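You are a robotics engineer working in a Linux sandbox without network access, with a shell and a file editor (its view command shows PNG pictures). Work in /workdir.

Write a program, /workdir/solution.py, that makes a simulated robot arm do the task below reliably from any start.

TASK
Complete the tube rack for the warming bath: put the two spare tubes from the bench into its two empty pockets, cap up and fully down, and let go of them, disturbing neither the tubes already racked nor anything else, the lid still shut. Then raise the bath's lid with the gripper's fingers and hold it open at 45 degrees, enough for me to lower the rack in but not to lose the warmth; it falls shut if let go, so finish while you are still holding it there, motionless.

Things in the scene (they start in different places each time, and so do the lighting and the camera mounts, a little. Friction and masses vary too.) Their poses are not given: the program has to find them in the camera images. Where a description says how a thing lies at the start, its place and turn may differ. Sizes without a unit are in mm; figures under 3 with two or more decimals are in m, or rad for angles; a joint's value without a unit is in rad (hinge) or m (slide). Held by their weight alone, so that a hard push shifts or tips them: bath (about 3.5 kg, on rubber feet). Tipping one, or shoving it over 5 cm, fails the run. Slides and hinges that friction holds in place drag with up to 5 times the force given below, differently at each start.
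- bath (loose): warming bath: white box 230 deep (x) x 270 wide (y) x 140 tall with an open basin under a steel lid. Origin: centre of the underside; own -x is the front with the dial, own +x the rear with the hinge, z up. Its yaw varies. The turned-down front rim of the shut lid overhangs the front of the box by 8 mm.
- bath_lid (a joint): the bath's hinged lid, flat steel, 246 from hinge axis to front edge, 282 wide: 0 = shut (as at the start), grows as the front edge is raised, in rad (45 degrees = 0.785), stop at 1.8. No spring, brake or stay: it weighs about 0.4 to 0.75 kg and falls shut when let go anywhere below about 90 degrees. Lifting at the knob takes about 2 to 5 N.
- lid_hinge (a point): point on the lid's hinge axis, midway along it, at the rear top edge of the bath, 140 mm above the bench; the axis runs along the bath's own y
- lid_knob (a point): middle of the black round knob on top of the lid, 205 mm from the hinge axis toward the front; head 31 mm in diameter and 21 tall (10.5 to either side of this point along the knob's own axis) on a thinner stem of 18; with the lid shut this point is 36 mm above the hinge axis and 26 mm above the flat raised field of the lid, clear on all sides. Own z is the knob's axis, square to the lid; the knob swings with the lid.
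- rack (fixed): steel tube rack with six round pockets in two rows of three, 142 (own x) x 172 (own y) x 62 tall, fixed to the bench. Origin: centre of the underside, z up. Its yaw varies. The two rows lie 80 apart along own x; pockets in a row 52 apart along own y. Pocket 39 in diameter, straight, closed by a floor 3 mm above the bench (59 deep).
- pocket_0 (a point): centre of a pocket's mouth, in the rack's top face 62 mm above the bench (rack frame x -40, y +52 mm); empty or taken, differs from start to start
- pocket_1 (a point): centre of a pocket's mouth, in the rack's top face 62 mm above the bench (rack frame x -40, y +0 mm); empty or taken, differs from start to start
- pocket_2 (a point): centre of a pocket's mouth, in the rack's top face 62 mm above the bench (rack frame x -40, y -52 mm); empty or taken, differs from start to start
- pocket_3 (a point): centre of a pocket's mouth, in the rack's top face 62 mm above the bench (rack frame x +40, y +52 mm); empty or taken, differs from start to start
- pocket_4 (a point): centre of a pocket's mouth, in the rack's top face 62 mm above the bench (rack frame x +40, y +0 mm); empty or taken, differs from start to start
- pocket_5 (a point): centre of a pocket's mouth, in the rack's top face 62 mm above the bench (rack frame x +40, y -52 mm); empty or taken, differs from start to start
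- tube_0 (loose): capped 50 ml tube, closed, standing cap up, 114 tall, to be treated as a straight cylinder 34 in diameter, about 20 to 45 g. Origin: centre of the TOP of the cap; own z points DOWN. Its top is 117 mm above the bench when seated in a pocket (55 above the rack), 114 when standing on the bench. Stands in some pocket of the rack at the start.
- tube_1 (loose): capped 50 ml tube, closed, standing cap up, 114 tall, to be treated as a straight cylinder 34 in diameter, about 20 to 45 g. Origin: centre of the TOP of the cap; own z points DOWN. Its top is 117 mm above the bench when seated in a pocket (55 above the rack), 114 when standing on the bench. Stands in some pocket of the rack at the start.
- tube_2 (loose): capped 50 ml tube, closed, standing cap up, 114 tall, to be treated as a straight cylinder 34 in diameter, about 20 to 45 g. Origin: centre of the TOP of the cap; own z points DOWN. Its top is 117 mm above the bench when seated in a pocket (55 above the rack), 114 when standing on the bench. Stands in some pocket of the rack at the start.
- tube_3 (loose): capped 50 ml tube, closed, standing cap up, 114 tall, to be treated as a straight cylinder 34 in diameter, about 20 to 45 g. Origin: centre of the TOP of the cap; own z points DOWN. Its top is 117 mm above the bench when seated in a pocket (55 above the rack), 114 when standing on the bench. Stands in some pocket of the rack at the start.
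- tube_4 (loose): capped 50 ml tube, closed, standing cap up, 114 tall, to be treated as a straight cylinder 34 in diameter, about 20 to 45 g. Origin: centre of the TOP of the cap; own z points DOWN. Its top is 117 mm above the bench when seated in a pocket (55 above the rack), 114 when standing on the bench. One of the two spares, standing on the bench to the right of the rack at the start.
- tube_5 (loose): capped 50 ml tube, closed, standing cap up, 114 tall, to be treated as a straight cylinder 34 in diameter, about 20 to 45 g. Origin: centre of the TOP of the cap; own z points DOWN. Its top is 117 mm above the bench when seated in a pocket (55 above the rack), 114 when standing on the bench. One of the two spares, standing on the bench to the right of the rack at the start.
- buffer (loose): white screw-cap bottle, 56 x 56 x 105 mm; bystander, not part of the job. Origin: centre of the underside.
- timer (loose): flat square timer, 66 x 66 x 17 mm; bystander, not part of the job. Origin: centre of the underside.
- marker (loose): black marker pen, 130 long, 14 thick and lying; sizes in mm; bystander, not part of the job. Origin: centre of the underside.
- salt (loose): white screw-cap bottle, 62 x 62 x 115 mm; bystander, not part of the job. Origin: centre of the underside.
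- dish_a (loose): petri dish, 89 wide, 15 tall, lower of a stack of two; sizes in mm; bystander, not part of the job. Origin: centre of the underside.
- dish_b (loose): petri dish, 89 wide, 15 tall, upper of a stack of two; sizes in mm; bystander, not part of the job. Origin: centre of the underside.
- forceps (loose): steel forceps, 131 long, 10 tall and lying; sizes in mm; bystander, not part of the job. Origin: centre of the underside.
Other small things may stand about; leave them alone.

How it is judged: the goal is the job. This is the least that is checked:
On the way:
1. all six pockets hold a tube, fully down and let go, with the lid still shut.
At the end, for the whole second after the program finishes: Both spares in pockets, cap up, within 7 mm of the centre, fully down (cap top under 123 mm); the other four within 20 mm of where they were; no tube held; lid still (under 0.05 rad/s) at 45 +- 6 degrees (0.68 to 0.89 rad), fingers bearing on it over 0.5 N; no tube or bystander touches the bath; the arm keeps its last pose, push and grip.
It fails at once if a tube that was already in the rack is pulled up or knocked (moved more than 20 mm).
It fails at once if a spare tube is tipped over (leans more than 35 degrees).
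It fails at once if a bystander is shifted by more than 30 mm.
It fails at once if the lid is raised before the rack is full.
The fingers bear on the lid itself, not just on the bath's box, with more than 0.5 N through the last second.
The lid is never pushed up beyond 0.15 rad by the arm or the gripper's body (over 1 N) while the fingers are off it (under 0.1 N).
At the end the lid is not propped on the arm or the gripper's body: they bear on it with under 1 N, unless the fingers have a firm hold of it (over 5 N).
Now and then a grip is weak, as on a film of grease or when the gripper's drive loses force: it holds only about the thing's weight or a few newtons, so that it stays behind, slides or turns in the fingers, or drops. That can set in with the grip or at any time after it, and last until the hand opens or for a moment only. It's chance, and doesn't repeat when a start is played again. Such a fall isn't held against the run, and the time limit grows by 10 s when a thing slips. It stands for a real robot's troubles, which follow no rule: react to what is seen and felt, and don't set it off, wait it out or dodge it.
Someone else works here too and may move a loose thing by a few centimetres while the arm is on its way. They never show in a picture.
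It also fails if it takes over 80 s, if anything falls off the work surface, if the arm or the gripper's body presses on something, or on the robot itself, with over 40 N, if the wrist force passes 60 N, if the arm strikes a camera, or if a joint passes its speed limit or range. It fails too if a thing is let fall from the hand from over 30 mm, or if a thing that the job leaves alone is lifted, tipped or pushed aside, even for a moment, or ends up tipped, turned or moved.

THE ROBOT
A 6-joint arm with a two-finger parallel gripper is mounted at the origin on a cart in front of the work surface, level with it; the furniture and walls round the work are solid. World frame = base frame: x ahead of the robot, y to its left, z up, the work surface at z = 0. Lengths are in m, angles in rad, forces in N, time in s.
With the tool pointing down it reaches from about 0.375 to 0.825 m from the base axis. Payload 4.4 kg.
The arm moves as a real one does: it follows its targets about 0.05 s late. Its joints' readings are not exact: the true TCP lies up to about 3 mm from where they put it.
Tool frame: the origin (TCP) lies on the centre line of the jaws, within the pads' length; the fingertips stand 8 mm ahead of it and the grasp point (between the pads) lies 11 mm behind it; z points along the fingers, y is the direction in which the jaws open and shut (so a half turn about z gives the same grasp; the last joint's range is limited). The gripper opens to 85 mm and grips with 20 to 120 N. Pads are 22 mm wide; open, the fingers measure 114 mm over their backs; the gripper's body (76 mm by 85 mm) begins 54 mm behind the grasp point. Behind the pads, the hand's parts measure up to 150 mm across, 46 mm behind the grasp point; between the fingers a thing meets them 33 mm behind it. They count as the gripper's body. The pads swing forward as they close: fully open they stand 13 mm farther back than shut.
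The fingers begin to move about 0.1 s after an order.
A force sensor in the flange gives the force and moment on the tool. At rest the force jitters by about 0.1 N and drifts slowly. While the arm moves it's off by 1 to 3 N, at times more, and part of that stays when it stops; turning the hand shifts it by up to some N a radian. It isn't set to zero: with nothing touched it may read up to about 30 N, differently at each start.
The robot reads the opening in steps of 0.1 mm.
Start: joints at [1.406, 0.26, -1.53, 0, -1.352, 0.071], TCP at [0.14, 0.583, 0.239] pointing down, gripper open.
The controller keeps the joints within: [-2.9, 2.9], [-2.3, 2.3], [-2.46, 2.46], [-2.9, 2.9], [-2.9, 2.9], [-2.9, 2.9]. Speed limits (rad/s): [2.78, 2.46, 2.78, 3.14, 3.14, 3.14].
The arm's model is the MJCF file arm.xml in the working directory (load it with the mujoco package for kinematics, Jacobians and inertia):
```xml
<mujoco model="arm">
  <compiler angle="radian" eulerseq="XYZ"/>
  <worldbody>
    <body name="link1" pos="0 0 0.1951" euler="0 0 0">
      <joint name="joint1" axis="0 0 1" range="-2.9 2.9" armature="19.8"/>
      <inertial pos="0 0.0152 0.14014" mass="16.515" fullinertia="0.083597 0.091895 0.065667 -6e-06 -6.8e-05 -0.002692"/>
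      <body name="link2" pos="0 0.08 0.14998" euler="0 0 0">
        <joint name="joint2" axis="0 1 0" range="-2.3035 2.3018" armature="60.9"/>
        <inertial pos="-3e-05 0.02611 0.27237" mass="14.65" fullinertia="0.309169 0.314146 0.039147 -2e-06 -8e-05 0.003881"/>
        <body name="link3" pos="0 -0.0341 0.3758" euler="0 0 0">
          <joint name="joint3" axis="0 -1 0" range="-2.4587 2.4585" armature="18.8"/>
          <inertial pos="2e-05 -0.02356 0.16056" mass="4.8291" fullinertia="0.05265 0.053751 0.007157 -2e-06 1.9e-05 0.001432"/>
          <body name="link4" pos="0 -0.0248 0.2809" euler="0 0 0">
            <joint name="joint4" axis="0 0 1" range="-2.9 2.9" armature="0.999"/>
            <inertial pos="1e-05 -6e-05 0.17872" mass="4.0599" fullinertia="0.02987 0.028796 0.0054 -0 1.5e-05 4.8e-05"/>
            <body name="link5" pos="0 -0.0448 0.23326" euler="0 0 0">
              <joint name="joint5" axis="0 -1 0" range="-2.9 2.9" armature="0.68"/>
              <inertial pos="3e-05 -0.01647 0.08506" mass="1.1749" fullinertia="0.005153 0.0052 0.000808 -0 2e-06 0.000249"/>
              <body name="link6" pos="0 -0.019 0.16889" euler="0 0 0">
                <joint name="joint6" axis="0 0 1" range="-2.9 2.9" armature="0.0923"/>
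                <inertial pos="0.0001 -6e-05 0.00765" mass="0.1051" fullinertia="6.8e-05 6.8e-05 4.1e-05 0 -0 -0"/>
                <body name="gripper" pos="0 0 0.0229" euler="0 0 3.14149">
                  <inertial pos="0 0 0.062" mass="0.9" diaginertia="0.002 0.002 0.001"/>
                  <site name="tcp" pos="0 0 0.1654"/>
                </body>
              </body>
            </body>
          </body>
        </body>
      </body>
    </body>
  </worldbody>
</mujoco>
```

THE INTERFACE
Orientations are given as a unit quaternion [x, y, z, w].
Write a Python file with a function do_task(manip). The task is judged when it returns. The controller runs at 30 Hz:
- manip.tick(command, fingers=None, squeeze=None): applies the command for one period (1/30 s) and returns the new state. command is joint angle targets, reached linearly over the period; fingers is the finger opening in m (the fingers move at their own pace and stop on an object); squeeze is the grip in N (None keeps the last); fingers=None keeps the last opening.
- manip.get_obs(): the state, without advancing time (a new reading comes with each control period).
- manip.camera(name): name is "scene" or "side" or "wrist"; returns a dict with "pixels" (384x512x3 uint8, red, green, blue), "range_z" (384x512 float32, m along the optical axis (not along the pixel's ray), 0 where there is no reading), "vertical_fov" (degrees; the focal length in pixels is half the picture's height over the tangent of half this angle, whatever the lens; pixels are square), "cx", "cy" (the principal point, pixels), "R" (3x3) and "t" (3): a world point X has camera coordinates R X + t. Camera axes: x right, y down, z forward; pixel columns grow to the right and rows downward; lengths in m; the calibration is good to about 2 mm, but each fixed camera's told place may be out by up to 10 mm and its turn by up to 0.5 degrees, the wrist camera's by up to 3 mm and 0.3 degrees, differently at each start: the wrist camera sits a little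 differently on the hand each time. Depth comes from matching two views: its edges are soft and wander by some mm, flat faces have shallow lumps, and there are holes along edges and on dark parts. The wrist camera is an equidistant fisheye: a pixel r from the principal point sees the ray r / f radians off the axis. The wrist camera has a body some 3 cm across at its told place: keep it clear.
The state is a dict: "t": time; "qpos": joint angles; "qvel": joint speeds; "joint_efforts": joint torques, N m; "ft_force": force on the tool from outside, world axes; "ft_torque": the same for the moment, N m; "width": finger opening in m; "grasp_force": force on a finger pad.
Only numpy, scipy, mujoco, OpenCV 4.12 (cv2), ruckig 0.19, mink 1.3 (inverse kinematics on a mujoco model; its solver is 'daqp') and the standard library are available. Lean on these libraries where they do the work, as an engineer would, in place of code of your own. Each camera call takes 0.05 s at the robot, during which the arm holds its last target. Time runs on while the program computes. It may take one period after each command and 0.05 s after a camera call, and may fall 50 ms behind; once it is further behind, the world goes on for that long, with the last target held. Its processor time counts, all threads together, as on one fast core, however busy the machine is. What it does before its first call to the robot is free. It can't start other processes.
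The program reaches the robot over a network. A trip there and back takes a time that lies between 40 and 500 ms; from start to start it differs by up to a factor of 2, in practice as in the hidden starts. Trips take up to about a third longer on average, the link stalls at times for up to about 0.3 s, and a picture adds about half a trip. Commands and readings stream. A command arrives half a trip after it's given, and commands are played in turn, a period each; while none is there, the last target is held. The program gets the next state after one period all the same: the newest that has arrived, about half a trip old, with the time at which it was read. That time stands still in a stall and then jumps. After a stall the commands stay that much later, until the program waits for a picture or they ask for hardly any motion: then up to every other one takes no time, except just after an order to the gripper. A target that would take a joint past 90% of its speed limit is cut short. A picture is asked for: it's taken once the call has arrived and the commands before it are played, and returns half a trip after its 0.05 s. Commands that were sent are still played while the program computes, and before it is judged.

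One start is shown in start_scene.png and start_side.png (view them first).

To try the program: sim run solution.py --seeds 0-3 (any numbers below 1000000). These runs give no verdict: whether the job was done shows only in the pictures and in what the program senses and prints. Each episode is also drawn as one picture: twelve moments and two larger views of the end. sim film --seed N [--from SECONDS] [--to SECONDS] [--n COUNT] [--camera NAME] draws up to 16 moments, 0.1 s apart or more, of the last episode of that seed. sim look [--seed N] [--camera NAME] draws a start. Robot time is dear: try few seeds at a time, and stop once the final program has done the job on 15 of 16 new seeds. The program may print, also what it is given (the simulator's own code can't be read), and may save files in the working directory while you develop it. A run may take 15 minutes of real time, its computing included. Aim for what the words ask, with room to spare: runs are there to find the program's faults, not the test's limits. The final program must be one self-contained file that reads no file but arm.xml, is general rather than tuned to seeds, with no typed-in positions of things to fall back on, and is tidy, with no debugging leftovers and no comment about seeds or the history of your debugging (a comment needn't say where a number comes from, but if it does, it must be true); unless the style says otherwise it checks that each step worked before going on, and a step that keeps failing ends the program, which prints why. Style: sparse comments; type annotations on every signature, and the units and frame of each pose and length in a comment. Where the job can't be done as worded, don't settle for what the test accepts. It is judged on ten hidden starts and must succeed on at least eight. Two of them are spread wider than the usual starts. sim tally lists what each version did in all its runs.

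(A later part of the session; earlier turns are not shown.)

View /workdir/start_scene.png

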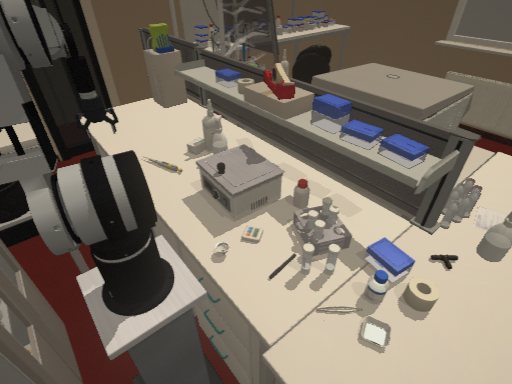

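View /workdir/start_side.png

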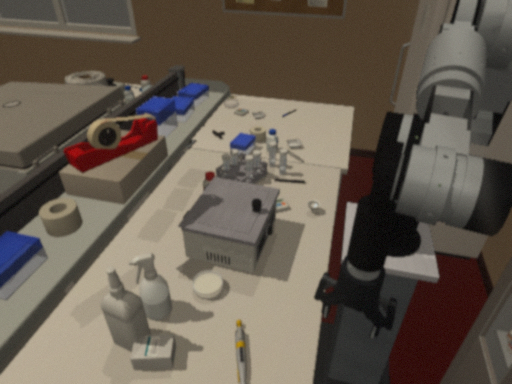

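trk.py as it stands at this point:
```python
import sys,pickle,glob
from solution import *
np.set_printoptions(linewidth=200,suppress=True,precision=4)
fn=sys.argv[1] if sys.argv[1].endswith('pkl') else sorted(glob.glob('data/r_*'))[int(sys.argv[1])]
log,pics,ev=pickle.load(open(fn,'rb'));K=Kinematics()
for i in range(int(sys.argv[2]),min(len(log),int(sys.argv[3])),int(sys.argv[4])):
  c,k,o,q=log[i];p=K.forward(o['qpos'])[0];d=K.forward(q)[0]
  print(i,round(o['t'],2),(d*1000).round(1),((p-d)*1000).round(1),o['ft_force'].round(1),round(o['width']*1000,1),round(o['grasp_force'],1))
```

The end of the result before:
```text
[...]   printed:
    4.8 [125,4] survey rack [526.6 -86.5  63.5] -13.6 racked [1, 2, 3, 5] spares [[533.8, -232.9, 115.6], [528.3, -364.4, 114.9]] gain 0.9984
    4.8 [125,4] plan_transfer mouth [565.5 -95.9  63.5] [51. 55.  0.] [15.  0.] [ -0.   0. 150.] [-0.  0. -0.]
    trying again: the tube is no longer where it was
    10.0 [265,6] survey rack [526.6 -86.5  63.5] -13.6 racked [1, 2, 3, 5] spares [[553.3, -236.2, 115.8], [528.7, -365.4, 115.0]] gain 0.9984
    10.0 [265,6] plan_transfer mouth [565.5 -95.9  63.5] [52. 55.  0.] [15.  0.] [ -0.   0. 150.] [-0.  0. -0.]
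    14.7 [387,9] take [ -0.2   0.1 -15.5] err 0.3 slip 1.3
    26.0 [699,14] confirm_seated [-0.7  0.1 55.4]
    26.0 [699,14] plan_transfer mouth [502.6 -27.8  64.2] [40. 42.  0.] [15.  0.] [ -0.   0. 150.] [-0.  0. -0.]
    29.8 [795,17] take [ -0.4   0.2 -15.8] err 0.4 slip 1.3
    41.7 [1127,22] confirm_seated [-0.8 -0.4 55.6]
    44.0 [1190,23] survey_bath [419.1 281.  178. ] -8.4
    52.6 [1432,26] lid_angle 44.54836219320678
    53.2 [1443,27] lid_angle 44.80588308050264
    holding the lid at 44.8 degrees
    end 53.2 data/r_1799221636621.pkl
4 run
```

```bash
cd /workdir; python trk.py data/r_1799221637111.pkl 240 305 1;  python trk.py data/r_1799221637111.pkl 940 1090 5
```

```text
240 9.1 [ 494.7 -312.5  100.6] [-0.  -0.  -0.5] [6.  6.5 4.2] 33.4 22.0
241 9.13 [ 494.7 -312.5  100.6] [-0.  -0.  -0.5] [6.4 6.5 4.3] 33.4 22.0
242 9.17 [ 494.7 -312.5  100.6] [-0.  -0.  -0.5] [6.1 6.5 4.5] 33.4 22.0
243 9.2 [ 494.7 -312.5  100.6] [-0.  -0.  -0.5] [6.2 6.5 4.5] 33.4 22.0
244 9.23 [ 494.7 -312.5  100.6] [-0.1 -0.  -0.5] [ 7.6  6.3 -2.8] 33.4 21.4
245 9.41 [ 494.7 -312.5  100.6] [-0.1 -0.  -0.6] [ 6.8  6.7 -2.7] 33.9 1.4
246 9.44 [ 494.7 -312.5  100.6] [-0.1 -0.  -0.6] [ 6.9  6.5 -2.6] 33.9 1.4
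247 9.47 [ 494.7 -312.5  100.6] [-0.1 -0.  -0.6] [ 6.8  6.6 -2.6] 34.0 1.3
248 9.51 [ 494.7 -312.5  100.6] [-0.1 -0.  -0.6] [ 6.8  6.4 -2.5] 34.0 1.3
249 9.54 [ 494.7 -312.5  100.6] [-0.1 -0.  -0.6] [ 6.6  6.5 -2.7] 34.0 1.3
250 9.57 [ 494.7 -312.5  100.6] [-0.1 -0.  -0.6] [ 6.7  6.6 -2.6] 34.0 1.3
251 9.61 [ 494.7 -312.5  100.6] [-0.1 -0.  -0.6] [ 6.6  6.6 -2.7] 34.0 1.3
252 9.78 [ 494.7 -312.5  100.6] [-0.3  0.1 -0.8] [ 6.5  6.3 -2.9] 34.0 1.3
253 9.82 [ 494.7 -312.5  100.7] [-0.5  0.2 -1. ] [ 7.   6.6 -2.9] 34.0 1.2
254 9.85 [ 494.7 -312.5  100.8] [-0.7  0.3 -1.3] [ 7.2  6.6 -3.3] 34.0 1.3
255 9.88 [ 494.7 -312.5  101.1] [-0.8  0.4 -1.7] [ 6.7  6.5 -3.2] 34.0 1.3
256 9.92 [ 494.6 -312.5  101.6] [-0.8  0.4 -2.3] [ 6.7  6.5 -3.3] 34.0 1.3
257 9.95 [ 494.6 -312.5  102.4] [-0.7  0.4 -2.9] [ 6.7  6.2 -3.6] 34.0 1.2
258 9.98 [ 494.6 -312.5  103.3] [-0.6  0.3 -3.5] [ 6.5  6.6 -3.4] 34.0 1.2
259 10.02 [ 494.5 -312.5  104.3] [-0.4  0.2 -4.1] [ 6.8  6.3 -3.8] 34.0 1.2
260 10.05 [ 494.5 -312.5  105.3] [-0.1  0.  -4.4] [ 7.1  6.5 -3.8] 34.0 1.2
261 10.08 [ 494.4 -312.4  106.2] [ 0.2 -0.1 -4.6] [ 7.3  6.2 -3.5] 34.0 1.1
262 10.12 [ 494.4 -312.4  106.9] [ 0.6 -0.3 -4.5] [ 7.2  5.9 -3.1] 33.2 24.7
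263 10.15 [ 494.4 -312.4  107.4] [ 0.5 -0.2 -4.1] [ 7.5  5.9 -3.3] 33.2 24.7
264 10.18 [ 494.4 -312.4  107.7] [-0.1  0.1 -3.5] [ 6.7  6.4 -3.6] 33.2 24.7
265 10.22 [ 494.4 -312.4  107.9] [-0.6  0.3 -2.9] [ 6.9  6.6 -3.3] 33.2 24.7
266 10.25 [ 494.4 -312.4  107.9] [-0.9  0.5 -2.4] [ 6.8  6.4 -3. ] 33.2 24.7
267 10.28 [ 494.4 -312.4  107.9] [-1.   0.6 -1.9] [ 7.   6.4 -3.1] 33.2 24.7
268 10.32 [ 494.4 -312.4  107.9] [-1.2  0.6 -1.7] [ 7.2  6.7 -3.5] 33.2 24.7
269 10.35 [ 494.4 -312.4  107.9] [-1.2  0.7 -1.5] [ 7.1  6.  -3.7] 33.2 24.7
270 10.38 [ 494.4 -312.4  107.9] [-1.3  0.7 -1.4] [ 6.8  5.9 -3.7] 33.2 24.7
271 10.42 [ 494.4 -312.4  107.9] [-1.4  0.8 -1.4] [ 7.   5.9 -3.5] 33.2 24.7
272 10.45 [ 494.4 -312.4  107.9] [-1.5  0.8 -1.4] [ 6.9  6.2 -3.6] 33.2 24.7
273 10.48 [ 494.4 -312.4  107.7] [-1.6  0.8 -1.2] [ 7.   6.2 -3.6] 33.2 24.7
274 10.52 [ 494.4 -312.4  107.4] [-1.6  0.9 -0.9] [ 7.   6.  -3.4] 33.2 24.7
275 10.55 [ 494.4 -312.4  107.1] [-1.6  0.9 -0.6] [ 7.   6.1 -3.2] 33.2 24.7
276 10.58 [ 494.4 -312.4  106.7] [-1.6  0.9 -0.2] [ 7.1  6.1 -3.5] 33.2 24.7
277 10.62 [ 494.4 -312.4  106.3] [-1.6  0.9  0.2] [ 7.   6.1 -3.4] 33.2 24.7
278 10.65 [ 494.4 -312.4  105.9] [-1.6  0.9  0.6] [ 7.1  6.1 -3.5] 33.2 24.7
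279 10.68 [ 494.4 -312.4  105.5] [-1.6  0.9  1. ] [ 6.8  6.2 -3.2] 33.2 24.7
280 10.72 [ 494.4 -312.4  105.1] [-1.6  0.9  1.4] [ 7.1  6.2 -3.5] 33.2 24.7
281 10.75 [ 494.4 -312.4  104.7] [-1.5  0.8  1.9] [ 7.   6.4 -3.6] 33.2 24.7
282 10.78 [ 494.4 -312.4  104.3] [-1.3  0.7  2.5] [ 6.6  6.6 -3.5] 33.2 24.7
283 10.82 [ 494.4 -312.4  103.9] [-1.   0.6  3.1] [ 7.1  6.3 -3.6] 33.2 24.7
284 10.85 [ 494.4 -312.4  103.5] [-0.8  0.5  3.7] [ 7.2  6.6 -3.4] 33.2 24.7
285 10.88 [ 494.4 -312.4  103.1] [-0.7  0.4  4.2] [ 7.   6.6 -3.1] 33.2 24.7
286 10.92 [ 494.4 -312.4  102.7] [-0.7  0.4  4.4] [ 6.6  6.9 -2.8] 33.2 24.7
287 10.95 [ 494.4 -312.4  102.3] [-0.3  0.2  4.5] [ 7.1  7.  -3. ] 33.2 24.7
288 10.98 [ 494.4 -312.4  101.9] [ 0.1 -0.   4.4] [ 7.3  7.  -3.2] 33.2 24.7
289 11.02 [ 494.4 -312.4  101.5] [ 0.3 -0.2  4.2] [ 7.3  7.  -3.1] 33.2 24.7
290 11.05 [ 494.4 -312.4  101.1] [ 0.4 -0.2  3.9] [ 7.2  7.  -2.8] 33.2 24.7
291 11.08 [ 494.4 -312.4  100.7] [ 0.4 -0.2  3.5] [ 7.   6.4 -2.7] 33.2 24.7
292 11.12 [ 494.4 -312.4  100.3] [ 0.5 -0.3  3.1] [ 7.2  6.5 -3. ] 33.2 24.7
293 11.15 [ 494.4 -312.4  100. ] [ 0.5 -0.3  2.7] [ 6.6  6.3 -2.9] 33.2 24.7
294 11.18 [ 494.4 -312.4   99.6] [ 0.6 -0.3  2.4] [ 6.5  6.3 -3.1] 33.2 24.7
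295 11.22 [ 494.4 -312.4   99.2] [ 0.7 -0.4  2.5] [ 3.2  9.1 46.7] 33.2 29.4
296 11.25 [ 495.  -312.8  101.7] [ 0.1 -0.1 -0.1] [ 2.4  9.3 65.4] 33.4 31.2
297 11.28 [ 495.  -312.8  101.7] [ 0.3 -0.2 -0. ] [ 0.9  8.7 50.9] 33.4 29.8
298 11.32 [ 495.  -312.8  101.7] [ 0.4 -0.3  0.1] [ 0.1  8.5 39.1] 33.2 28.8
299 11.35 [ 495.  -312.8  101.7] [ 0.6 -0.3  0.2] [ 0.6  7.3 23.8] 33.2 27.4
300 11.38 [ 495.  -312.8  101.7] [ 0.7 -0.4  0.2] [ 4.  8. 13.] 33.2 26.4
301 11.42 [ 495.  -312.8  101.7] [ 0.8 -0.4  0.2] [ 9.5  6.  -3.2] 33.9 6.0
302 11.45 [ 495.  -312.8  101.7] [ 0.7 -0.3  0.2] [ 7.1  6.2 -2.7] 38.0 0.0
303 11.48 [ 495.  -312.8  101.7] [ 0.7 -0.3  0.1] [ 6.7  6.2 -3.5] 42.9 0.0
304 11.52 [ 495.  -312.8  101.7] [ 0.7 -0.3  0.1] [ 6.7  6.2 -3. ] 47.8 0.0
940 34.5 [ 480.2 -126.7  169.4] [ 0.4 -0.2  6.5] [ 7.1  6.1 -2.6] 33.4 21.3
945 34.67 [ 480.2 -126.8  165.2] [-0.1 -0.1  1.6] [ 6.9  6.3 -3.5] 33.4 21.3
950 34.83 [ 480.2 -126.8  164.9] [-0.2 -0.1 -0.5] [ 7.5  6.4 -3.5] 33.4 21.3
955 35.0 [ 480.2 -126.8  164.9] [-0.2 -0.1 -0.5] [ 7.7  5.9 -3.4] 33.4 21.3
960 35.17 [ 480.2 -126.8  164.2] [-0.2 -0.1  0.2] [ 7.5  6.1 -3.3] 33.4 21.3
965 35.33 [ 480.2 -126.8  163.3] [ 0.6 -0.2  1.2] [ 7.5  6.1 -3.6] 33.8 9.6
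970 35.5 [ 480.2 -126.8  162.3] [ 0.1 -0.1  1.2] [ 7.2  6.1 -3.3] 33.2 24.8
975 35.67 [ 480.2 -126.8  161.3] [ 0.1 -0.3  1.2] [ 7.5  6.2 -2.8] 33.2 24.8
980 35.83 [ 480.2 -126.8  160.3] [-0.1 -0.5  0.6] [ 6.8  6.3 -3.1] 33.2 24.8
985 36.0 [ 480.2 -126.8  159.3] [-0.2 -0.5  0.4] [ 6.8  6.5 -3.3] 33.2 24.8
990 36.17 [ 480.2 -126.8  158.5] [-0.1 -0.5  0.6] [ 6.9  6.5 -3.2] 33.2 24.8
995 36.33 [ 480.2 -126.8  158.4] [-0.1 -0.5  0.1] [ 7.1  6.7 -3.3] 33.2 24.8
1000 36.5 [ 480.2 -126.8  158.4] [-0.1 -0.1 -0.1] [ 7.   6.7 -3.6] 33.2 24.8
1005 36.81 [ 480.2 -126.8  158.4] [-0.1 -0.1 -0. ] [ 7.   6.5 -3.3] 33.2 24.8
1010 36.98 [ 480.3 -126.8  154.4] [-0.  -0.1  3.5] [ 6.6  6.7 -2.9] 33.2 24.8
1015 37.14 [ 480.3 -126.8  144.8] [ 0.1 -0.1  6.2] [ 7.6  5.9 -3.1] 33.2 24.8
1020 37.31 [ 480.3 -126.9  135. ] [-0.3  0.   5.8] [ 7.1  6.  -2.8] 33.2 24.8
1025 37.48 [ 480.3 -126.9  125.2] [-0.2  0.   5.7] [ 6.8  6.6 -2.7] 33.2 24.8
1030 37.64 [ 480.3 -126.9  115.6] [-0.   0.   5.7] [ 6.2  6.7 -3.4] 33.2 24.8
1035 37.81 [ 480.3 -127.   111.6] [0.1 0.  1.6] [ 7.   6.1 -3.6] 33.2 24.8
1040 37.98 [ 480.3 -127.   111.6] [-0.2  0.1 -0.4] [ 7.5  6.2 -3.3] 33.2 24.8
1045 38.14 [ 480.3 -127.   111.6] [-0.2  0.1 -0.4] [ 7.6  6.4 -3. ] 33.2 24.8
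1050 38.31 [ 480.3 -127.   111.3] [-0.2  0.1 -0.1] [ 7.5  6.3 -3.1] 33.2 24.8
1055 38.48 [ 480.3 -127.   109.5] [0.3 0.  1.6] [ 7.9  6.8 -3.3] 33.2 24.8
1060 38.64 [ 480.3 -127.   107.6] [ 0.8 -0.1  2. ] [ 6.9  6.6 -2.7] 33.2 24.8
1065 38.81 [ 480.3 -127.   107.1] [-0.3  0.1 -0.2] [ 7.4  6.1 -3.7] 33.2 24.8
1070 38.98 [ 480.3 -127.   107.1] [-0.5  0.1 -0.5] [ 7.1  6.  -3.5] 33.2 24.8
1075 39.14 [ 480.3 -127.   107.1] [-0.5  0.1 -0.5] [ 7.   6.  -3.5] 33.2 24.8
1080 39.31 [ 480.3 -127.   107.1] [-0.5  0.1 -0.6] [ 7.3  6.  -3.2] 44.0 0.0
1085 39.48 [ 480.3 -127.   109.2] [-0.4  0.1 -2.7] [ 7.1  6.  -3.2] 44.0 0.0
```

```bash
cd /workdir && wc -l solution.py && cat src/d_job.py
```

```bash
cd /workdir && cat src/a_head.py src/c_move.py
```

```bash
cd /workdir && cat src/b_see.py; cat src/z_dev.py src/y_drop.py; sim tally
```

```text
1359 solution.py
# ---------------------------------------------------------------- the job

TUBE_SQUEEZE, KNOB_SQUEEZE = 20.0, 25.0  # N
WIDE_OPENING, PICK_OPENING, FALLEN_OPENING, RELEASE_OPENING = 0.085, 0.07, 0.056, 0.044  # m
DEEP_GRIP, SHALLOW_GRIP = 0.015, 0.004  # m from the cap's top down to the grasp point
CARRY_FOOT, ENTRY_FOOT, AIM_FOOT = 0.150, 0.128, 0.090  # m: the tube's foot above the bench
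STEEPEST_CARRY = 0.6  # rad of tilt; more brings the wrist too near the base between places
MIN_GAP = 0.003  # m


class Retry(Exception):
    """A step went wrong in a way that a fresh look and another try can mend."""


@dataclass
class Held:
    cap: Array  # m, tool axes at the grasp point: centre of the cap's top
    axis: Array  # tool axes, from cap to foot
    seen_axis: Array  # the same as the depth picture gave it, with that picture's error

    def foot(self) -> Array:
        return self.cap + TUBE_LENGTH * self.axis

    def spheres(self) -> Array:
        return np.array([[*(self.cap + along * self.axis), TUBE_RADIUS] for along in (0.06, 0.08, 0.097)])


@dataclass
class Transfer:
    tilt: float  # rad
    depth: float  # m from the cap's top down to the grasp point
    place_heading: float  # rad
    setback: Array  # m, world: where the tube starts down, from the pocket's axis
    shortfall: float  # m that the tube is left to slide down its pocket by itself
    pick_heading: float = 0.0  # rad
    lift: Optional[Array] = None  # m, world: the move off the bench

    def grasp(self, cap: Array) -> Array:
        return hand_pose(cap - self.depth * UP, self.pick_heading, self.tilt)


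def upright_poses(place: Array, headings: Array, tilt: float, depth: float, lifts: Array) -> Array:
    """Hand poses holding an upright tube, by heading and by offset (m) of its foot from the bench at a place."""
    poses = np.empty((len(headings), len(lifts), 5))
    poses[..., :3] = np.r_[place[:2], TUBE_LENGTH - depth] + lifts
    poses[..., 3], poses[..., 4] = headings[:, None], tilt
    return poses


def headings_at(point: Array) -> Array:
    return outward(point) + np.linspace(-MAX_HEADING, MAX_HEADING, 32)


class Job:
    def __init__(self, manip: Any) -> None:
        kinematics = Kinematics()
        self.manip, self.kinematics = manip, kinematics
        self.arm = Arm(manip, kinematics)
        self.depth_gain = 1.0
        shot = manip.camera("wrist")
        point, axes = kinematics.forward(self.arm.q)
        self.camera_axes = axes.T @ shot["R"].T  # tool frame
        self.camera_place = axes.T @ (-shot["R"].T @ shot["t"] - point)  # m, tool axes at the grasp point
        self.camera_slip = self.jaw_middle(View(shot, True), point, axes)  # m, tool y: told less true place
        self.room = [self.levelled(View(manip.camera(name), False)) for name in ("scene", "side")]
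        self.obstacles = Obstacles(np.vstack(self.room), [])
        self.rack: Optional[Rack] = None
        self.racked: dict[int, Array] = {}  # m, world: caps by pocket
        self.spares: list[Array] = []  # m, world: caps
        self.fallen: list[tuple[Array, Array]] = []  # as from find_fallen
        self.last_stand: Optional[Array] = None  # m, world: where the latest spare stood on the bench
        self.lid_middle: Optional[Array] = None  # m, world

    @staticmethod
    def jaw_middle(view: View, point: Array, axes: Array) -> float:
        """Where the wrist camera sees the middle between the open pads (m, tool y); it should be zero."""
        x, y, z = ((view.solid_points() - point) @ axes).T
        y = y[(z > -0.028) & (z < 0) & (np.abs(x) < 0.008) & (np.abs(y) < 0.06)]
        if min(np.sum(y > 0), np.sum(y < 0)) < 20:
            return 0.0
        return float(np.percentile(y[y > 0], 20) + np.percentile(y[y < 0], 80)) / 2

    @staticmethod
    def levelled(view: View) -> Array:
        """A fixed camera's points over the bench, with their heights taken from the bench it sees."""
        centre, normal = fit_plane(view.bench_points())
        points = view.solid_points()
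        points[:, 2] = (points - centre) @ normal
        return thin(over_bench(points), 0.008)

    def look(self) -> View:
        self.arm.settle()
        shot = self.manip.camera("wrist")
        jaw_axis = self.camera_axes[1]
        return View({**shot, "t": shot["t"] + self.camera_slip * jaw_axis}, True, self.depth_gain)

    def hand_in(self, view: View) -> tuple[Array, Array]:
        """The grasp point (m, world) and the tool's axes when a wrist picture was taken."""
        axes = view.rotation.T @ self.camera_axes.T
        return view.origin - axes @ (self.camera_place - [0, self.camera_slip, 0]), axes

    def pose_seeing(self, point: Array, heading: float, tilt: float, height: float, ahead: float) -> Array:
        """The hand pose at a height (m) that has a point ahead (rad) of the camera's axis."""
        axes = hand_axes(hand_pose(point, heading, tilt))
        ray = axes @ self.camera_axes @ [0, -np.sin(ahead), np.cos(ahead)]
        offset = axes @ self.camera_place
        camera = point + ray * (height + offset[2] - point[2]) / ray[2]
        return hand_pose(camera - offset, heading, tilt)

    def travel(self, goal: Array, held: Optional[Held] = None) -> None:
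        """Moves to a hand pose, bowing the path as far as obstacles and the arm's reach demand."""
        direct = sweep(self.arm.pose, goal)
        bow = np.sin(np.linspace(0, np.pi, len(direct)))[:, None]
        load = None if held is None else held.spheres()
        options = []
        untilt = max(direct[:, 4].mean() - STEEPEST_CARRY + 0.1, 0.0)
        for back, up, ease in ((0, 0, 0), (0, 0.04, untilt), (0.04, 0, untilt), (0.05, 0.05, untilt),
                               (0.1, 0.03, untilt), (0.08, 0.12, untilt), (-0.05, 0.04, untilt), (-0.1, 0.06, untilt)):
            poses = direct + bow * [-back, 0, up, 0, -ease]
            gaps = self.obstacles.clearance(poses, self.arm.opening, load)
            if self.kinematics.along(poses[1:], self.arm.q, margin=0.0) is not None:
                options.append((gaps[1:-1].min(), poses))
                if gaps[1:-1].min() >= min(0.02, gaps[0], gaps[-1]) - 1e-4:
                    break
        gap, poses = max(options, key=lambda option: option[0], default=(-1.0, direct))
        if gap < 0:
            raise TaskFailed("found no clear path for the hand")
        if not self.arm.follow(poses, stop=None if held is None else self.tube_lost):
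            raise Retry("the tube fell from the fingers")

    def tube_lost(self) -> bool:
        return not self.arm.holds(2 * TUBE_RADIUS)

    def grip_weak(self) -> bool:
        return not self.arm.holds_firmly(2 * TUBE_RADIUS, TUBE_SQUEEZE)

    # -- the bench

    def overlook(self, x: float, y: float, tilt: float) -> View:
        """A view from high over a world place (m), with the hand tilted (rad) away from the robot."""
        self.travel(hand_pose(np.array([x, y, 0.45]), 0.0, tilt))
        return self.look()

    def without_hand(self, view: View) -> Array:
        points = view.solid_points()[::2]
        return over_bench(points[np.linalg.norm(points - self.arm.pose[:3], axis=1) > 0.13])

    def get_bearings(self) -> None:
        """Scales the depth readings by the bench, lines the fixed cameras up on the shelf, and spots the lid."""
        view = self.overlook(0.42, 0.25, np.radians(28))
        self.depth_gain = view.origin[2] / (view.origin[2] - np.median(view.bench_points()[:, 2]))
        view = View(view.shot, True, self.depth_gain)
        self.lid_middle = (find_bath(view) or (None,))[0]
        near = self.without_hand(view)
        front = shelf_front(near)
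        for points in self.room:
            told = shelf_front(points)
            if front is not None and told is not None:
                points[:, 0] -= np.clip(told - front, -0.02, 0.02)
                fringe = (points[:, 2] > OVERHEAD) & (points[:, 0] > front - 0.02)
                points[fringe, 0] = np.maximum(points[fringe, 0], front)
        self.room.append(thin(near[near[:, 2] > OVERHEAD], 0.008))

    def map_obstacles(self, view: View) -> None:
        room = np.vstack(self.room)
        unseen = (room[:, 2] > OVERHEAD) | (np.abs(room[:, 1] - view.origin[1]) > 0.45)
        points = thin(np.vstack([self.without_hand(view), room[unseen]]), 0.006)
        modelled = self.rack.covers(points, 0.008)
        for cap in self.spares:
            modelled |= flat_distance(points, cap) < 0.03
        for cap, axis in self.fallen:
            for along in np.linspace(0, TUBE_LENGTH, 8):
                modelled |= (flat_distance(points, cap + along * axis) < 0.024) & (points[:, 2] < 0.045)
        points = points[~modelled | (points[:, 2] > 0.14)]
        face = np.mgrid[-1:1:15j, -1:1:18j].reshape(2, -1).T * RACK_HALF
        # Surfaces are seen from above only, so they are given some thickness.
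        standing = points[points[:, 2] < OVERHEAD]
        points = np.vstack([points, points - 0.018 * UP, standing - 0.036 * UP, self.rack.to_world(face)])
        self.obstacles = Obstacles(thin(points, 0.006), [*self.racked.values(), *self.spares])

    def survey(self) -> None:
        """Finds the rack, which pockets are taken, and the spare tubes."""
        self.arm.set_fingers(WIDE_OPENING)
        for x, y, tilt in ((0.39, -0.18, 0.25), (0.34, -0.33, 0.1), (0.48, -0.25, 0.3), (0.38, -0.03, 0.1)):
            view = self.overlook(x, y, tilt)
            rough = find_rack(view) if self.rack is None else None
            if rough is not None:
                rack, agreement = refine_rack(view, rough, (0.009, 0.006, 0.003, 0.002))
                self.rack = rack if agreement > 0.2 else None
            if self.rack is not None and self.count_tubes(view):
                self.map_obstacles(view)
                return
        raise TaskFailed("cannot find the rack" if self.rack is None else "cannot find a tube for each pocket")

    def count_tubes(self, view: View) -> bool:
        low, high = np.array([0.18, -0.75]), np.array([0.85, 0.35])
        caps = find_caps(view, low, high)
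        self.racked = {pocket: cap for pocket, mouth in enumerate(self.rack.mouths())
                       for cap in caps if flat_distance(cap, mouth) < 0.012}
        self.spares = [cap for cap in caps if not self.rack.covers(cap, 0.0) and stands_alone(view, cap)]
        self.spares.sort(key=lambda cap: flat_distance(cap, self.rack.centre))
        missing = len(POCKETS) - len(self.racked) - len(self.spares)
        self.fallen = []
        if missing == 1 and self.last_stand is not None:
            self.fallen = sorted(find_fallen(view, low, high),
                                 key=lambda tube: flat_distance(tube[0], self.last_stand))[:1]
        return missing == len(self.fallen)

    # -- the tubes

    def plan_pick(self, cap: Array, tilt: float, depth: float, wanted: float) -> Optional[tuple[float, Array]]:
        """A heading near a wanted one, and a lift (m, world), with which a standing tube is clear to take."""
        headings, options = headings_at(cap), []
        down = -hand_axes(hand_pose(cap, 0.0, tilt))[2]
        tube = Held(-depth * down, down, down).spheres()
        for back in (0.0, 0.06):
            lift = np.array([-back, 0.0, CARRY_FOOT])
            offsets = np.vstack([np.outer([0.055, 0.0], UP), np.outer([0.2, 0.45, 0.7, 1.0], lift)])
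            poses = upright_poses(cap, headings, tilt, depth, offsets)
            gaps = np.minimum(self.obstacles.clearance(poses[:, :2], PICK_OPENING).min(1),
                              self.obstacles.clearance(poses[:, 2:], 2 * TUBE_RADIUS, tube).min(1))
            costs = 0.004 * np.abs(headings - wanted) + 0.1 * back - np.minimum(gaps, 0.022)
            options += [(costs[i], lift, poses[i]) for i in np.flatnonzero(gaps > MIN_GAP)]
        for _, lift, poses in sorted(options, key=lambda option: option[0]):
            if self.kinematics.along(poses) is not None:
                return poses[0, 3], lift
        return None

    def plan_transfer(self, cap: Array, mouth: Array) -> Transfer:
        """Chooses how to hold the tube so that the hand fits between the racked tubes and the shelf."""
        headings = headings_at(mouth)
        holds = [(0, DEEP_GRIP, 0.0), (12, DEEP_GRIP, 0.0), (24, DEEP_GRIP, 0.0), (34, DEEP_GRIP, 0.0),
                 (34, SHALLOW_GRIP, 0.0), (44, SHALLOW_GRIP, 0.0), (52, SHALLOW_GRIP, 0.0),
                 (44, SHALLOW_GRIP, 0.018), (52, SHALLOW_GRIP, 0.018)]
        best, best_cost = None, np.inf
        for degrees, depth, shortfall in holds:
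            tilt = np.radians(degrees)
            hold_cost = 0.002 * tilt + 0.006 * tilt ** 2 + 0.2 * (DEEP_GRIP - depth) + 0.3 * shortfall
            if best_cost < hold_cost - 0.015:
                break
            if self.plan_pick(cap, tilt, depth, outward(cap)) is None:
                continue
            for back in (0.0, 0.025):
                setback = -back * direction(self.rack.yaw)
                heights = [0.003 + shortfall, 0.04, 0.065, AIM_FOOT]
                poses = upright_poses(mouth, headings, tilt, depth,
                                      np.vstack([np.outer(heights, UP), ENTRY_FOOT * UP + setback]))
                gaps = self.obstacles.clearance(poses, RELEASE_OPENING).min(1)
                costs = hold_cost + 0.08 * back + 0.001 * np.abs(headings - outward(mouth)) - np.minimum(gaps, 0.016)
                for i in np.argsort(costs):
                    if costs[i] < best_cost and gaps[i] > MIN_GAP and self.kinematics.along(poses[i]) is not None:
                        best, best_cost = Transfer(tilt, depth, headings[i], setback, shortfall), costs[i]
        if best is None:
            raise TaskFailed("found no way to hold the tube that keeps the hand clear")
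        best.pick_heading, best.lift = self.plan_pick(cap, best.tilt, best.depth, best.place_heading)
        return best

    def see_standing(self, view: View, expected: Array) -> Array:
        caps = [cap for cap in find_caps(view, expected - 0.09, expected + 0.09)
                if not self.rack.covers(cap, 0.0)]
        nearest = min(caps, key=lambda cap: flat_distance(cap, expected), default=None)
        top = None if nearest is None else fit_cap(view, nearest, UP, 0.006)
        if top is None or flat_distance(top[0], expected) > 0.015:
            raise Retry("the tube is no longer where it was")
        return top[0]

    def reach_for(self, cap: Array, plan: Transfer) -> Array:
        """Brings the open fingers round a standing tube, and says where its cap is (m, world)."""
        self.arm.set_fingers(PICK_OPENING)
        self.travel(plan.grasp(cap + 0.055 * UP))
        view = self.look()
        cap = self.see_standing(view, cap)
        grasp = plan.grasp(cap)
        others = thin(over_bench(view.solid_points()), 0.004)
        others = others[(others[:, 2] < cap[2] + 0.008) & (flat_distance(others, cap) > 0.03)]
        if Obstacles(others, []).clearance(grasp, PICK_OPENING) < 0:
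< truncated lines 278-363 >
                ideal = self.pose_seeing(target, heading, tilt, holding[2], ahead)
                for back in (0.0, 0.03, 0.06, 0.09, 0.12, -0.04):
                    pose = shifted(ideal, np.array([-back, 0, 0]))
                    if (self.obstacles.clearance(pose, self.arm.opening, held.spheres()) > 0.018
                            and self.kinematics.inverse(pose) is not None):
                        return pose
        raise TaskFailed("found nowhere to look at the rack from")

    def insert(self, held: Held, pocket: int, plan: Transfer) -> None:
        arm, heading = self.arm, plan.place_heading
        nudge = np.zeros(3)

        def over_pocket(foot_height: float, offset: Array | float = 0.0) -> Array:
            foot = self.rack.mouths()[pocket] + (foot_height - RACK_TOP) * UP + nudge + offset
            return self.pose_holding(held, foot, heading)

        self.travel(self.rack_viewpoint(held, pocket, heading), held)
        view = self.look()
        held, _ = self.recheck(view, held)
        self.see_rack(view, close_up=False)
        self.travel(over_pocket(ENTRY_FOOT, plan.setback), held)
        arm.straight(over_pocket(AIM_FOOT), 0.15, 0.5)

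        for attempt in range(7):
            view = self.look()
            held, _ = self.recheck(view, held)
            self.see_rack(view, close_up=True)
            arm.straight(over_pocket(RACK_TOP + 0.003), 0.06, 0.25)
            arm.settle(0.001, 0.4)
            if arm.feel(over_pocket(RACK_TOP - 0.0035), 0.006, 4.0):
                # A weak grip lets the tube ride up on the rim without any force to feel.
                held, _ = self.recheck(self.look(), held)
                if over_pocket(RACK_TOP - 0.0015)[2] > arm.pose[2]:
                    break
                nudge = 0.002 * direction(heading + 2.1 * attempt)
            else:
                nudge = nudge - 0.0022 * arm.touched_side(self.rack.mouths()[pocket] + nudge)
            print("the tube met the pocket's rim: aiming again")
            arm.straight(over_pocket(RACK_TOP + 0.015), 0.1, 0.5)
        else:
            raise TaskFailed("the tube will not enter its pocket")

        floor = RACK_TOP - POCKET_DEPTH + plan.shortfall
        for speed in (0.06, 0.02, 0.01):
            if arm.feel(over_pocket(floor + 0.006), speed, 10.0):
                arm.feel(over_pocket(floor + 0.0015), 0.012, 4.0)
                break
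            held, _ = self.recheck(self.look(), held)
            if arm.pose[2] < over_pocket(floor + 0.006)[2]:
                break
        else:
            raise TaskFailed("the tube jams in its pocket")
        arm.set_fingers(RELEASE_OPENING, wait=True)
        arm.straight(over_pocket(0.065), 0.12, 0.25)

    def confirm_seated(self, pocket: int) -> None:
        view, mouth = self.look(), self.rack.mouths()[pocket]
        top = fit_cap(view, mouth + (SEATED_TOP - RACK_TOP) * UP, UP, 0.006)
        if top is None or flat_distance(top[0], mouth) > 0.008:
            raise Retry("the tube is not in its pocket")
        if top[0][2] - mouth[2] > SEATED_TOP - RACK_TOP + 0.005:
            raise TaskFailed("the tube is stuck part of the way down its pocket")
        self.racked[pocket] = top[0]

    def rack_one(self) -> None:
        mouths = self.rack.mouths()
        pocket = max(set(range(len(POCKETS))) - set(self.racked), key=lambda i: mouths[i, 0])
        cap = self.spares.pop(0)
        self.obstacles.caps = [*self.racked.values(), *self.spares]
        plan = self.plan_transfer(cap, mouths[pocket])
        self.insert(self.pick(cap, plan), pocket, plan)
        self.confirm_seated(pocket)
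        self.obstacles.caps = [*self.racked.values(), *self.spares]

    def plan_standing_up(self, cap: Array, axis: Array) -> tuple[Array, Held, Array]:
        """For a lying tube: the hand pose that grips it, how it is then held, and the hand pose that
        has it upright above the bench."""
        along = np.arctan2(axis[1], axis[0])
        spots = [self.last_stand * [1, 1, 0], (cap + axis * TUBE_LENGTH / 2) * [1, 1, 0]]
        for tilt, side in [(np.radians(t), s) for t in (45, 35, 55, 25, 15) for s in (1, -1)]:
            point = cap + 0.02 * axis + 0.008 * UP
            grasp = hand_pose(point, usable_heading(point, along + (side < 0) * np.pi), side * tilt)
            poses = np.array([shifted(grasp, lift * UP) for lift in (0.0, 0.07, 0.2)])
            if (self.obstacles.clearance(poses, FALLEN_OPENING).min() < MIN_GAP
                    or self.kinematics.along(poses) is None):
                continue
            axes = hand_axes(grasp)
            held = Held((cap - point) @ axes, axis @ axes, axis @ axes)
            for spot in spots:
                for heading in sorted(headings_at(spot), key=lambda h: abs(h - grasp[3])):
                    poses = np.array([self.pose_holding(held, spot + lift * UP, heading) for lift in (0.0, 0.07, 0.14)])
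                    if (self.obstacles.clearance(poses, FALLEN_OPENING).min() > 0.012
                            and self.kinematics.along(poses) is not None):
                        return grasp, held, poses[-1]
        raise TaskFailed("a tube has fallen where the hand cannot stand it up")

    def stand_up_fallen(self) -> None:
        arm, (cap, axis) = self.arm, self.fallen[0]
        arm.set_fingers(FALLEN_OPENING)
        grasp, held, upright = self.plan_standing_up(cap, axis)
        self.travel(shifted(grasp, 0.09 * UP))
        seen = [tube for tube in find_fallen(self.look(), cap - 0.15, cap + 0.15)
                if flat_distance(tube[0], cap) < 0.03 and tube[1] @ axis > 0.95]
        if seen:
            grasp, held, upright = self.plan_standing_up(*seen[0])
            self.travel(shifted(grasp, 0.06 * UP))
        if not arm.feel(shifted(grasp, 0.008 * UP), 0.08, 8.0):
            raise Retry("the hand touched something on its way to the fallen tube")
        arm.feel(grasp, 0.02, 4.0)
        if not arm.grip(2 * TUBE_SQUEEZE, 2 * TUBE_RADIUS):
            raise Retry("no firm grip on the fallen tube")
        if not arm.straight(shifted(arm.pose, 0.18 * UP), stop=self.tube_lost):
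            raise Retry("the fallen tube stayed behind")
        self.travel(upright, held)
        spot = (upright[:3] + hand_axes(upright) @ held.foot()) * [1, 1, 0]
        self.stand_down(held, spot + (cap[2] - TUBE_RADIUS) * UP, upright[3])
        arm.set_fingers(FALLEN_OPENING, wait=True)

    def withdraw(self) -> None:
        """Lifts the hand clear of the tubes, first standing a tube it still has back on the bench."""
        arm = self.arm
        if not self.tube_lost() and arm.state["grasp_force"] > 0.5 and arm.pose[2] > 0.13:
            above = hand_pose(self.last_stand + (CARRY_FOOT + TUBE_LENGTH - DEEP_GRIP) * UP, *arm.pose[3:])
            arm.straight(hand_pose([*arm.pose[:2], above[2]], *arm.pose[3:]), 0.2)
            self.travel(above)
            arm.straight(shifted(above, (0.035 - CARRY_FOOT) * UP), 0.2)
            arm.feel(shifted(above, -CARRY_FOOT * UP), 0.02, 3.0)
        in_rack = self.rack.covers(arm.pose, 0.02)
        arm.set_fingers(RELEASE_OPENING if in_rack else max(arm.opening, FALLEN_OPENING), wait=True)
        if arm.pose[2] < 0.16:
            arm.straight(shifted(arm.pose, (0.165 - arm.pose[2]) * UP), 0.2, 0.4)

    def fill_rack(self) -> None:
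        self.survey()
        failures = 0
        while len(self.racked) < len(POCKETS):
            try:
                if not self.fallen:
                    self.rack_one()
                    continue
                print("standing a fallen tube up")
                self.stand_up_fallen()
            except Retry as trouble:
                print(f"trying again: {trouble}")
            failures += 1
            if failures > 6:
                raise TaskFailed("racking the tubes keeps going wrong")
            self.withdraw()
            self.survey()

    # -- the lid

    def survey_bath(self) -> Bath:
        self.arm.set_fingers(PICK_OPENING)
        if self.lid_middle is None:
            self.lid_middle = (find_bath(self.overlook(0.4, 0.05, 0.15)) or (None,))[0]
        for ahead in (0.26, 0.33, 0.18) if self.lid_middle is not None else ():
            poses = [self.pose_seeing(self.lid_middle, 0.0, tilt, 0.39, ahead) for tilt in (0.2, 0.1, 0.0, -0.15)]
            self.travel(next((pose for pose in poses if self.kinematics.inverse(pose) is not None), poses[-1]))
            view = self.look()
            self.lid_middle, bath = find_bath(view) or (self.lid_middle, None)
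            if bath is not None:
                self.map_obstacles(view)
                return bath
        raise TaskFailed("cannot find the bath's lid and knob")

    @staticmethod
    def swung(pose: Array, bath: Bath, angle: float) -> Array:
        """A hand pose carried round the hinge by an angle (rad) of opening."""
        point = bath.hinge() + Rotation.from_rotvec(angle * bath.axis()).apply(pose[:3] - bath.hinge())
        return hand_pose(point, pose[3], pose[4] - angle * np.sign(np.cos(pose[3] - bath.yaw)))

    def plan_lid(self, bath: Bath) -> Array:
        """The hand pose on the knob whose swing stays farthest from the shelf and within reach."""
        options = []
        for side in (1, -1):
            for lean in np.radians([0, 8, 16, 24, 32]):
                heading = usable_heading(bath.knob, bath.yaw + (side < 0) * np.pi)
                grasp = hand_pose(bath.knob + 0.003 * UP, heading, side * lean)
                poses = np.array([shifted(grasp, 0.05 * UP), self.swung(grasp, bath, -0.04)]
                                 + [self.swung(grasp, bath, a) for a in np.linspace(0, LID_GOAL + 0.06, 5)])
                gap = self.obstacles.clearance(poses[3:], 2 * KNOB_RADIUS).min()
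                options.append((0.01 * abs(lean - 0.14) + 0.008 * (side < 0) - gap, gap, poses))
        for _, gap, poses in sorted(options, key=lambda option: option[0]):
            if gap > MIN_GAP and self.kinematics.along(poses) is not None:
                return poses[2]
        raise TaskFailed("the hand has no room to swing the lid open")

    def see_knob(self, expected: Array, within: float) -> Array:
        knob = find_knob(self.look(), expected)
        if knob is None or flat_distance(knob, expected) > within:
            raise Retry("the knob is no longer where it was")
        return knob

    def lid_angle(self, bath: Bath, expected: float) -> Optional[float]:
        """The lid's opening (rad), if it is seen near the expected one."""
        points = self.look().points[::3, ::3].reshape(-1, 3).astype(float) - bath.hinge()
        frame = Rotation.from_euler("ZY", [bath.yaw, expected]).as_matrix()
        x, y, z = (points @ frame).T
        on_lid = (x > -0.17) & (x < -0.05) & (np.abs(y) < 0.1) & (np.abs(z - 0.005) < 0.025)
        if on_lid.sum() < 300:
            return None
        normal = fit_plane(points[on_lid])[1]
        return float(np.arctan2(normal @ direction(bath.yaw), normal[2]))

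    def swing(self, bath: Bath, turn: float, unloaded: Array, carry_on: Callable[[], bool]) -> float:
        """Turns the gripped lid (rad) while carry_on() is true, yielding to forces across the arc, and
        says how far it turned. unloaded is the wrist force (N, world) read with nothing touched."""
        arm = self.arm
        first, give, share = arm.pose, np.zeros(3), 0.0
        span = abs(turn) + 1e-6
        for share in np.pad(progress(0.35 / span, 0.35 / span), (0, 10), mode="edge"):
            pose = self.swung(first, bath, share * turn)
            tangent = np.cross(bath.axis(), pose[:3] - bath.hinge())
            across = arm.state["ft_force"] - unloaded
            across -= tangent * (across @ tangent) / (tangent @ tangent)
            strain = np.linalg.norm(across) + 1e-9
            give += 3e-4 * DT * max(strain - 5.0, 0.0) * across / strain
            q = self.kinematics.inverse(shifted(pose, give), arm.q, margin=0.0)
            if q is None or strain > 45:
                raise TaskFailed("the lid cannot be swung any farther")
            arm.pose = shifted(pose, give)
            arm.send(q)
            if not carry_on():
                break
        return share * turn

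    def grip_knob(self, bath: Bath) -> tuple[Bath, Array]:
        """Gives the bath as seen from close by, and the wrist force (N, world) before the grip."""
        grasp = self.plan_lid(bath)
        self.travel(shifted(grasp, 0.05 * UP))
        knob = self.see_knob(bath.knob, 0.008)
        grasp, bath = shifted(grasp, knob - bath.knob), Bath(knob, bath.yaw)
        # Coming up along the arc takes up the joints' friction, which would otherwise jolt the lid.
        if not self.arm.feel(self.swung(grasp, bath, -0.04), 0.08, 8.0):
            raise Retry("the hand touched something on its way to the knob")
        self.arm.straight(grasp, 0.015, 0.1)
        self.see_knob(knob, 0.005)
        unloaded = self.arm.resting_wrench()[:3]
        if not self.arm.grip(KNOB_SQUEEZE, 2 * KNOB_RADIUS):
            raise Retry("no firm grip on the knob")
        return bath, unloaded

    def raise_lid(self) -> None:
        arm = self.arm
        bath, unloaded = self.grip_knob(self.survey_bath())

        def firm() -> bool:
            return arm.holds_firmly(2 * KNOB_RADIUS, KNOB_SQUEEZE)

        def holding() -> bool:
            return arm.holds(2 * KNOB_RADIUS)

        angle: Optional[float] = 0.0
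        turned = 0.0
        for _ in range(5):
            turned += self.swing(bath, LID_GOAL - angle, unloaded, firm)
            angle = self.lid_angle(bath, turned)
            if angle is None or not firm() or turned - angle > np.radians(4.5):
                break
            if abs(angle - LID_GOAL) < np.radians(1.5):
                arm.hold(0.3)
                before, angle = angle, self.lid_angle(bath, turned)
                if angle is None or not firm() or abs(angle - before) > np.radians(0.5):
                    break
                print(f"holding the lid at {np.degrees(angle):.1f} degrees")
                return
        if angle is not None and angle > 0.03 and holding():
            self.swing(bath, 0.02 - angle, unloaded, holding)
        raise Retry("the grip on the knob gave way")

    def open_lid(self) -> None:
        for _ in range(4):
            try:
                return self.raise_lid()
            except Retry as trouble:
                print(f"trying again: {trouble}")
                self.arm.set_fingers(PICK_OPENING, wait=True)
                if self.arm.pose[2] < 0.22:
                    self.arm.straight(shifted(self.arm.pose, 0.04 * UP), 0.2)
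        raise TaskFailed("raising the lid keeps failing")


def do_task(manip: Any) -> None:
    cv2.setNumThreads(1)
    try:
        job = Job(manip)
        job.get_bearings()
        job.fill_rack()
        job.open_lid()
    except TaskFailed as reason:
        print(f"stopped: {reason}")
```

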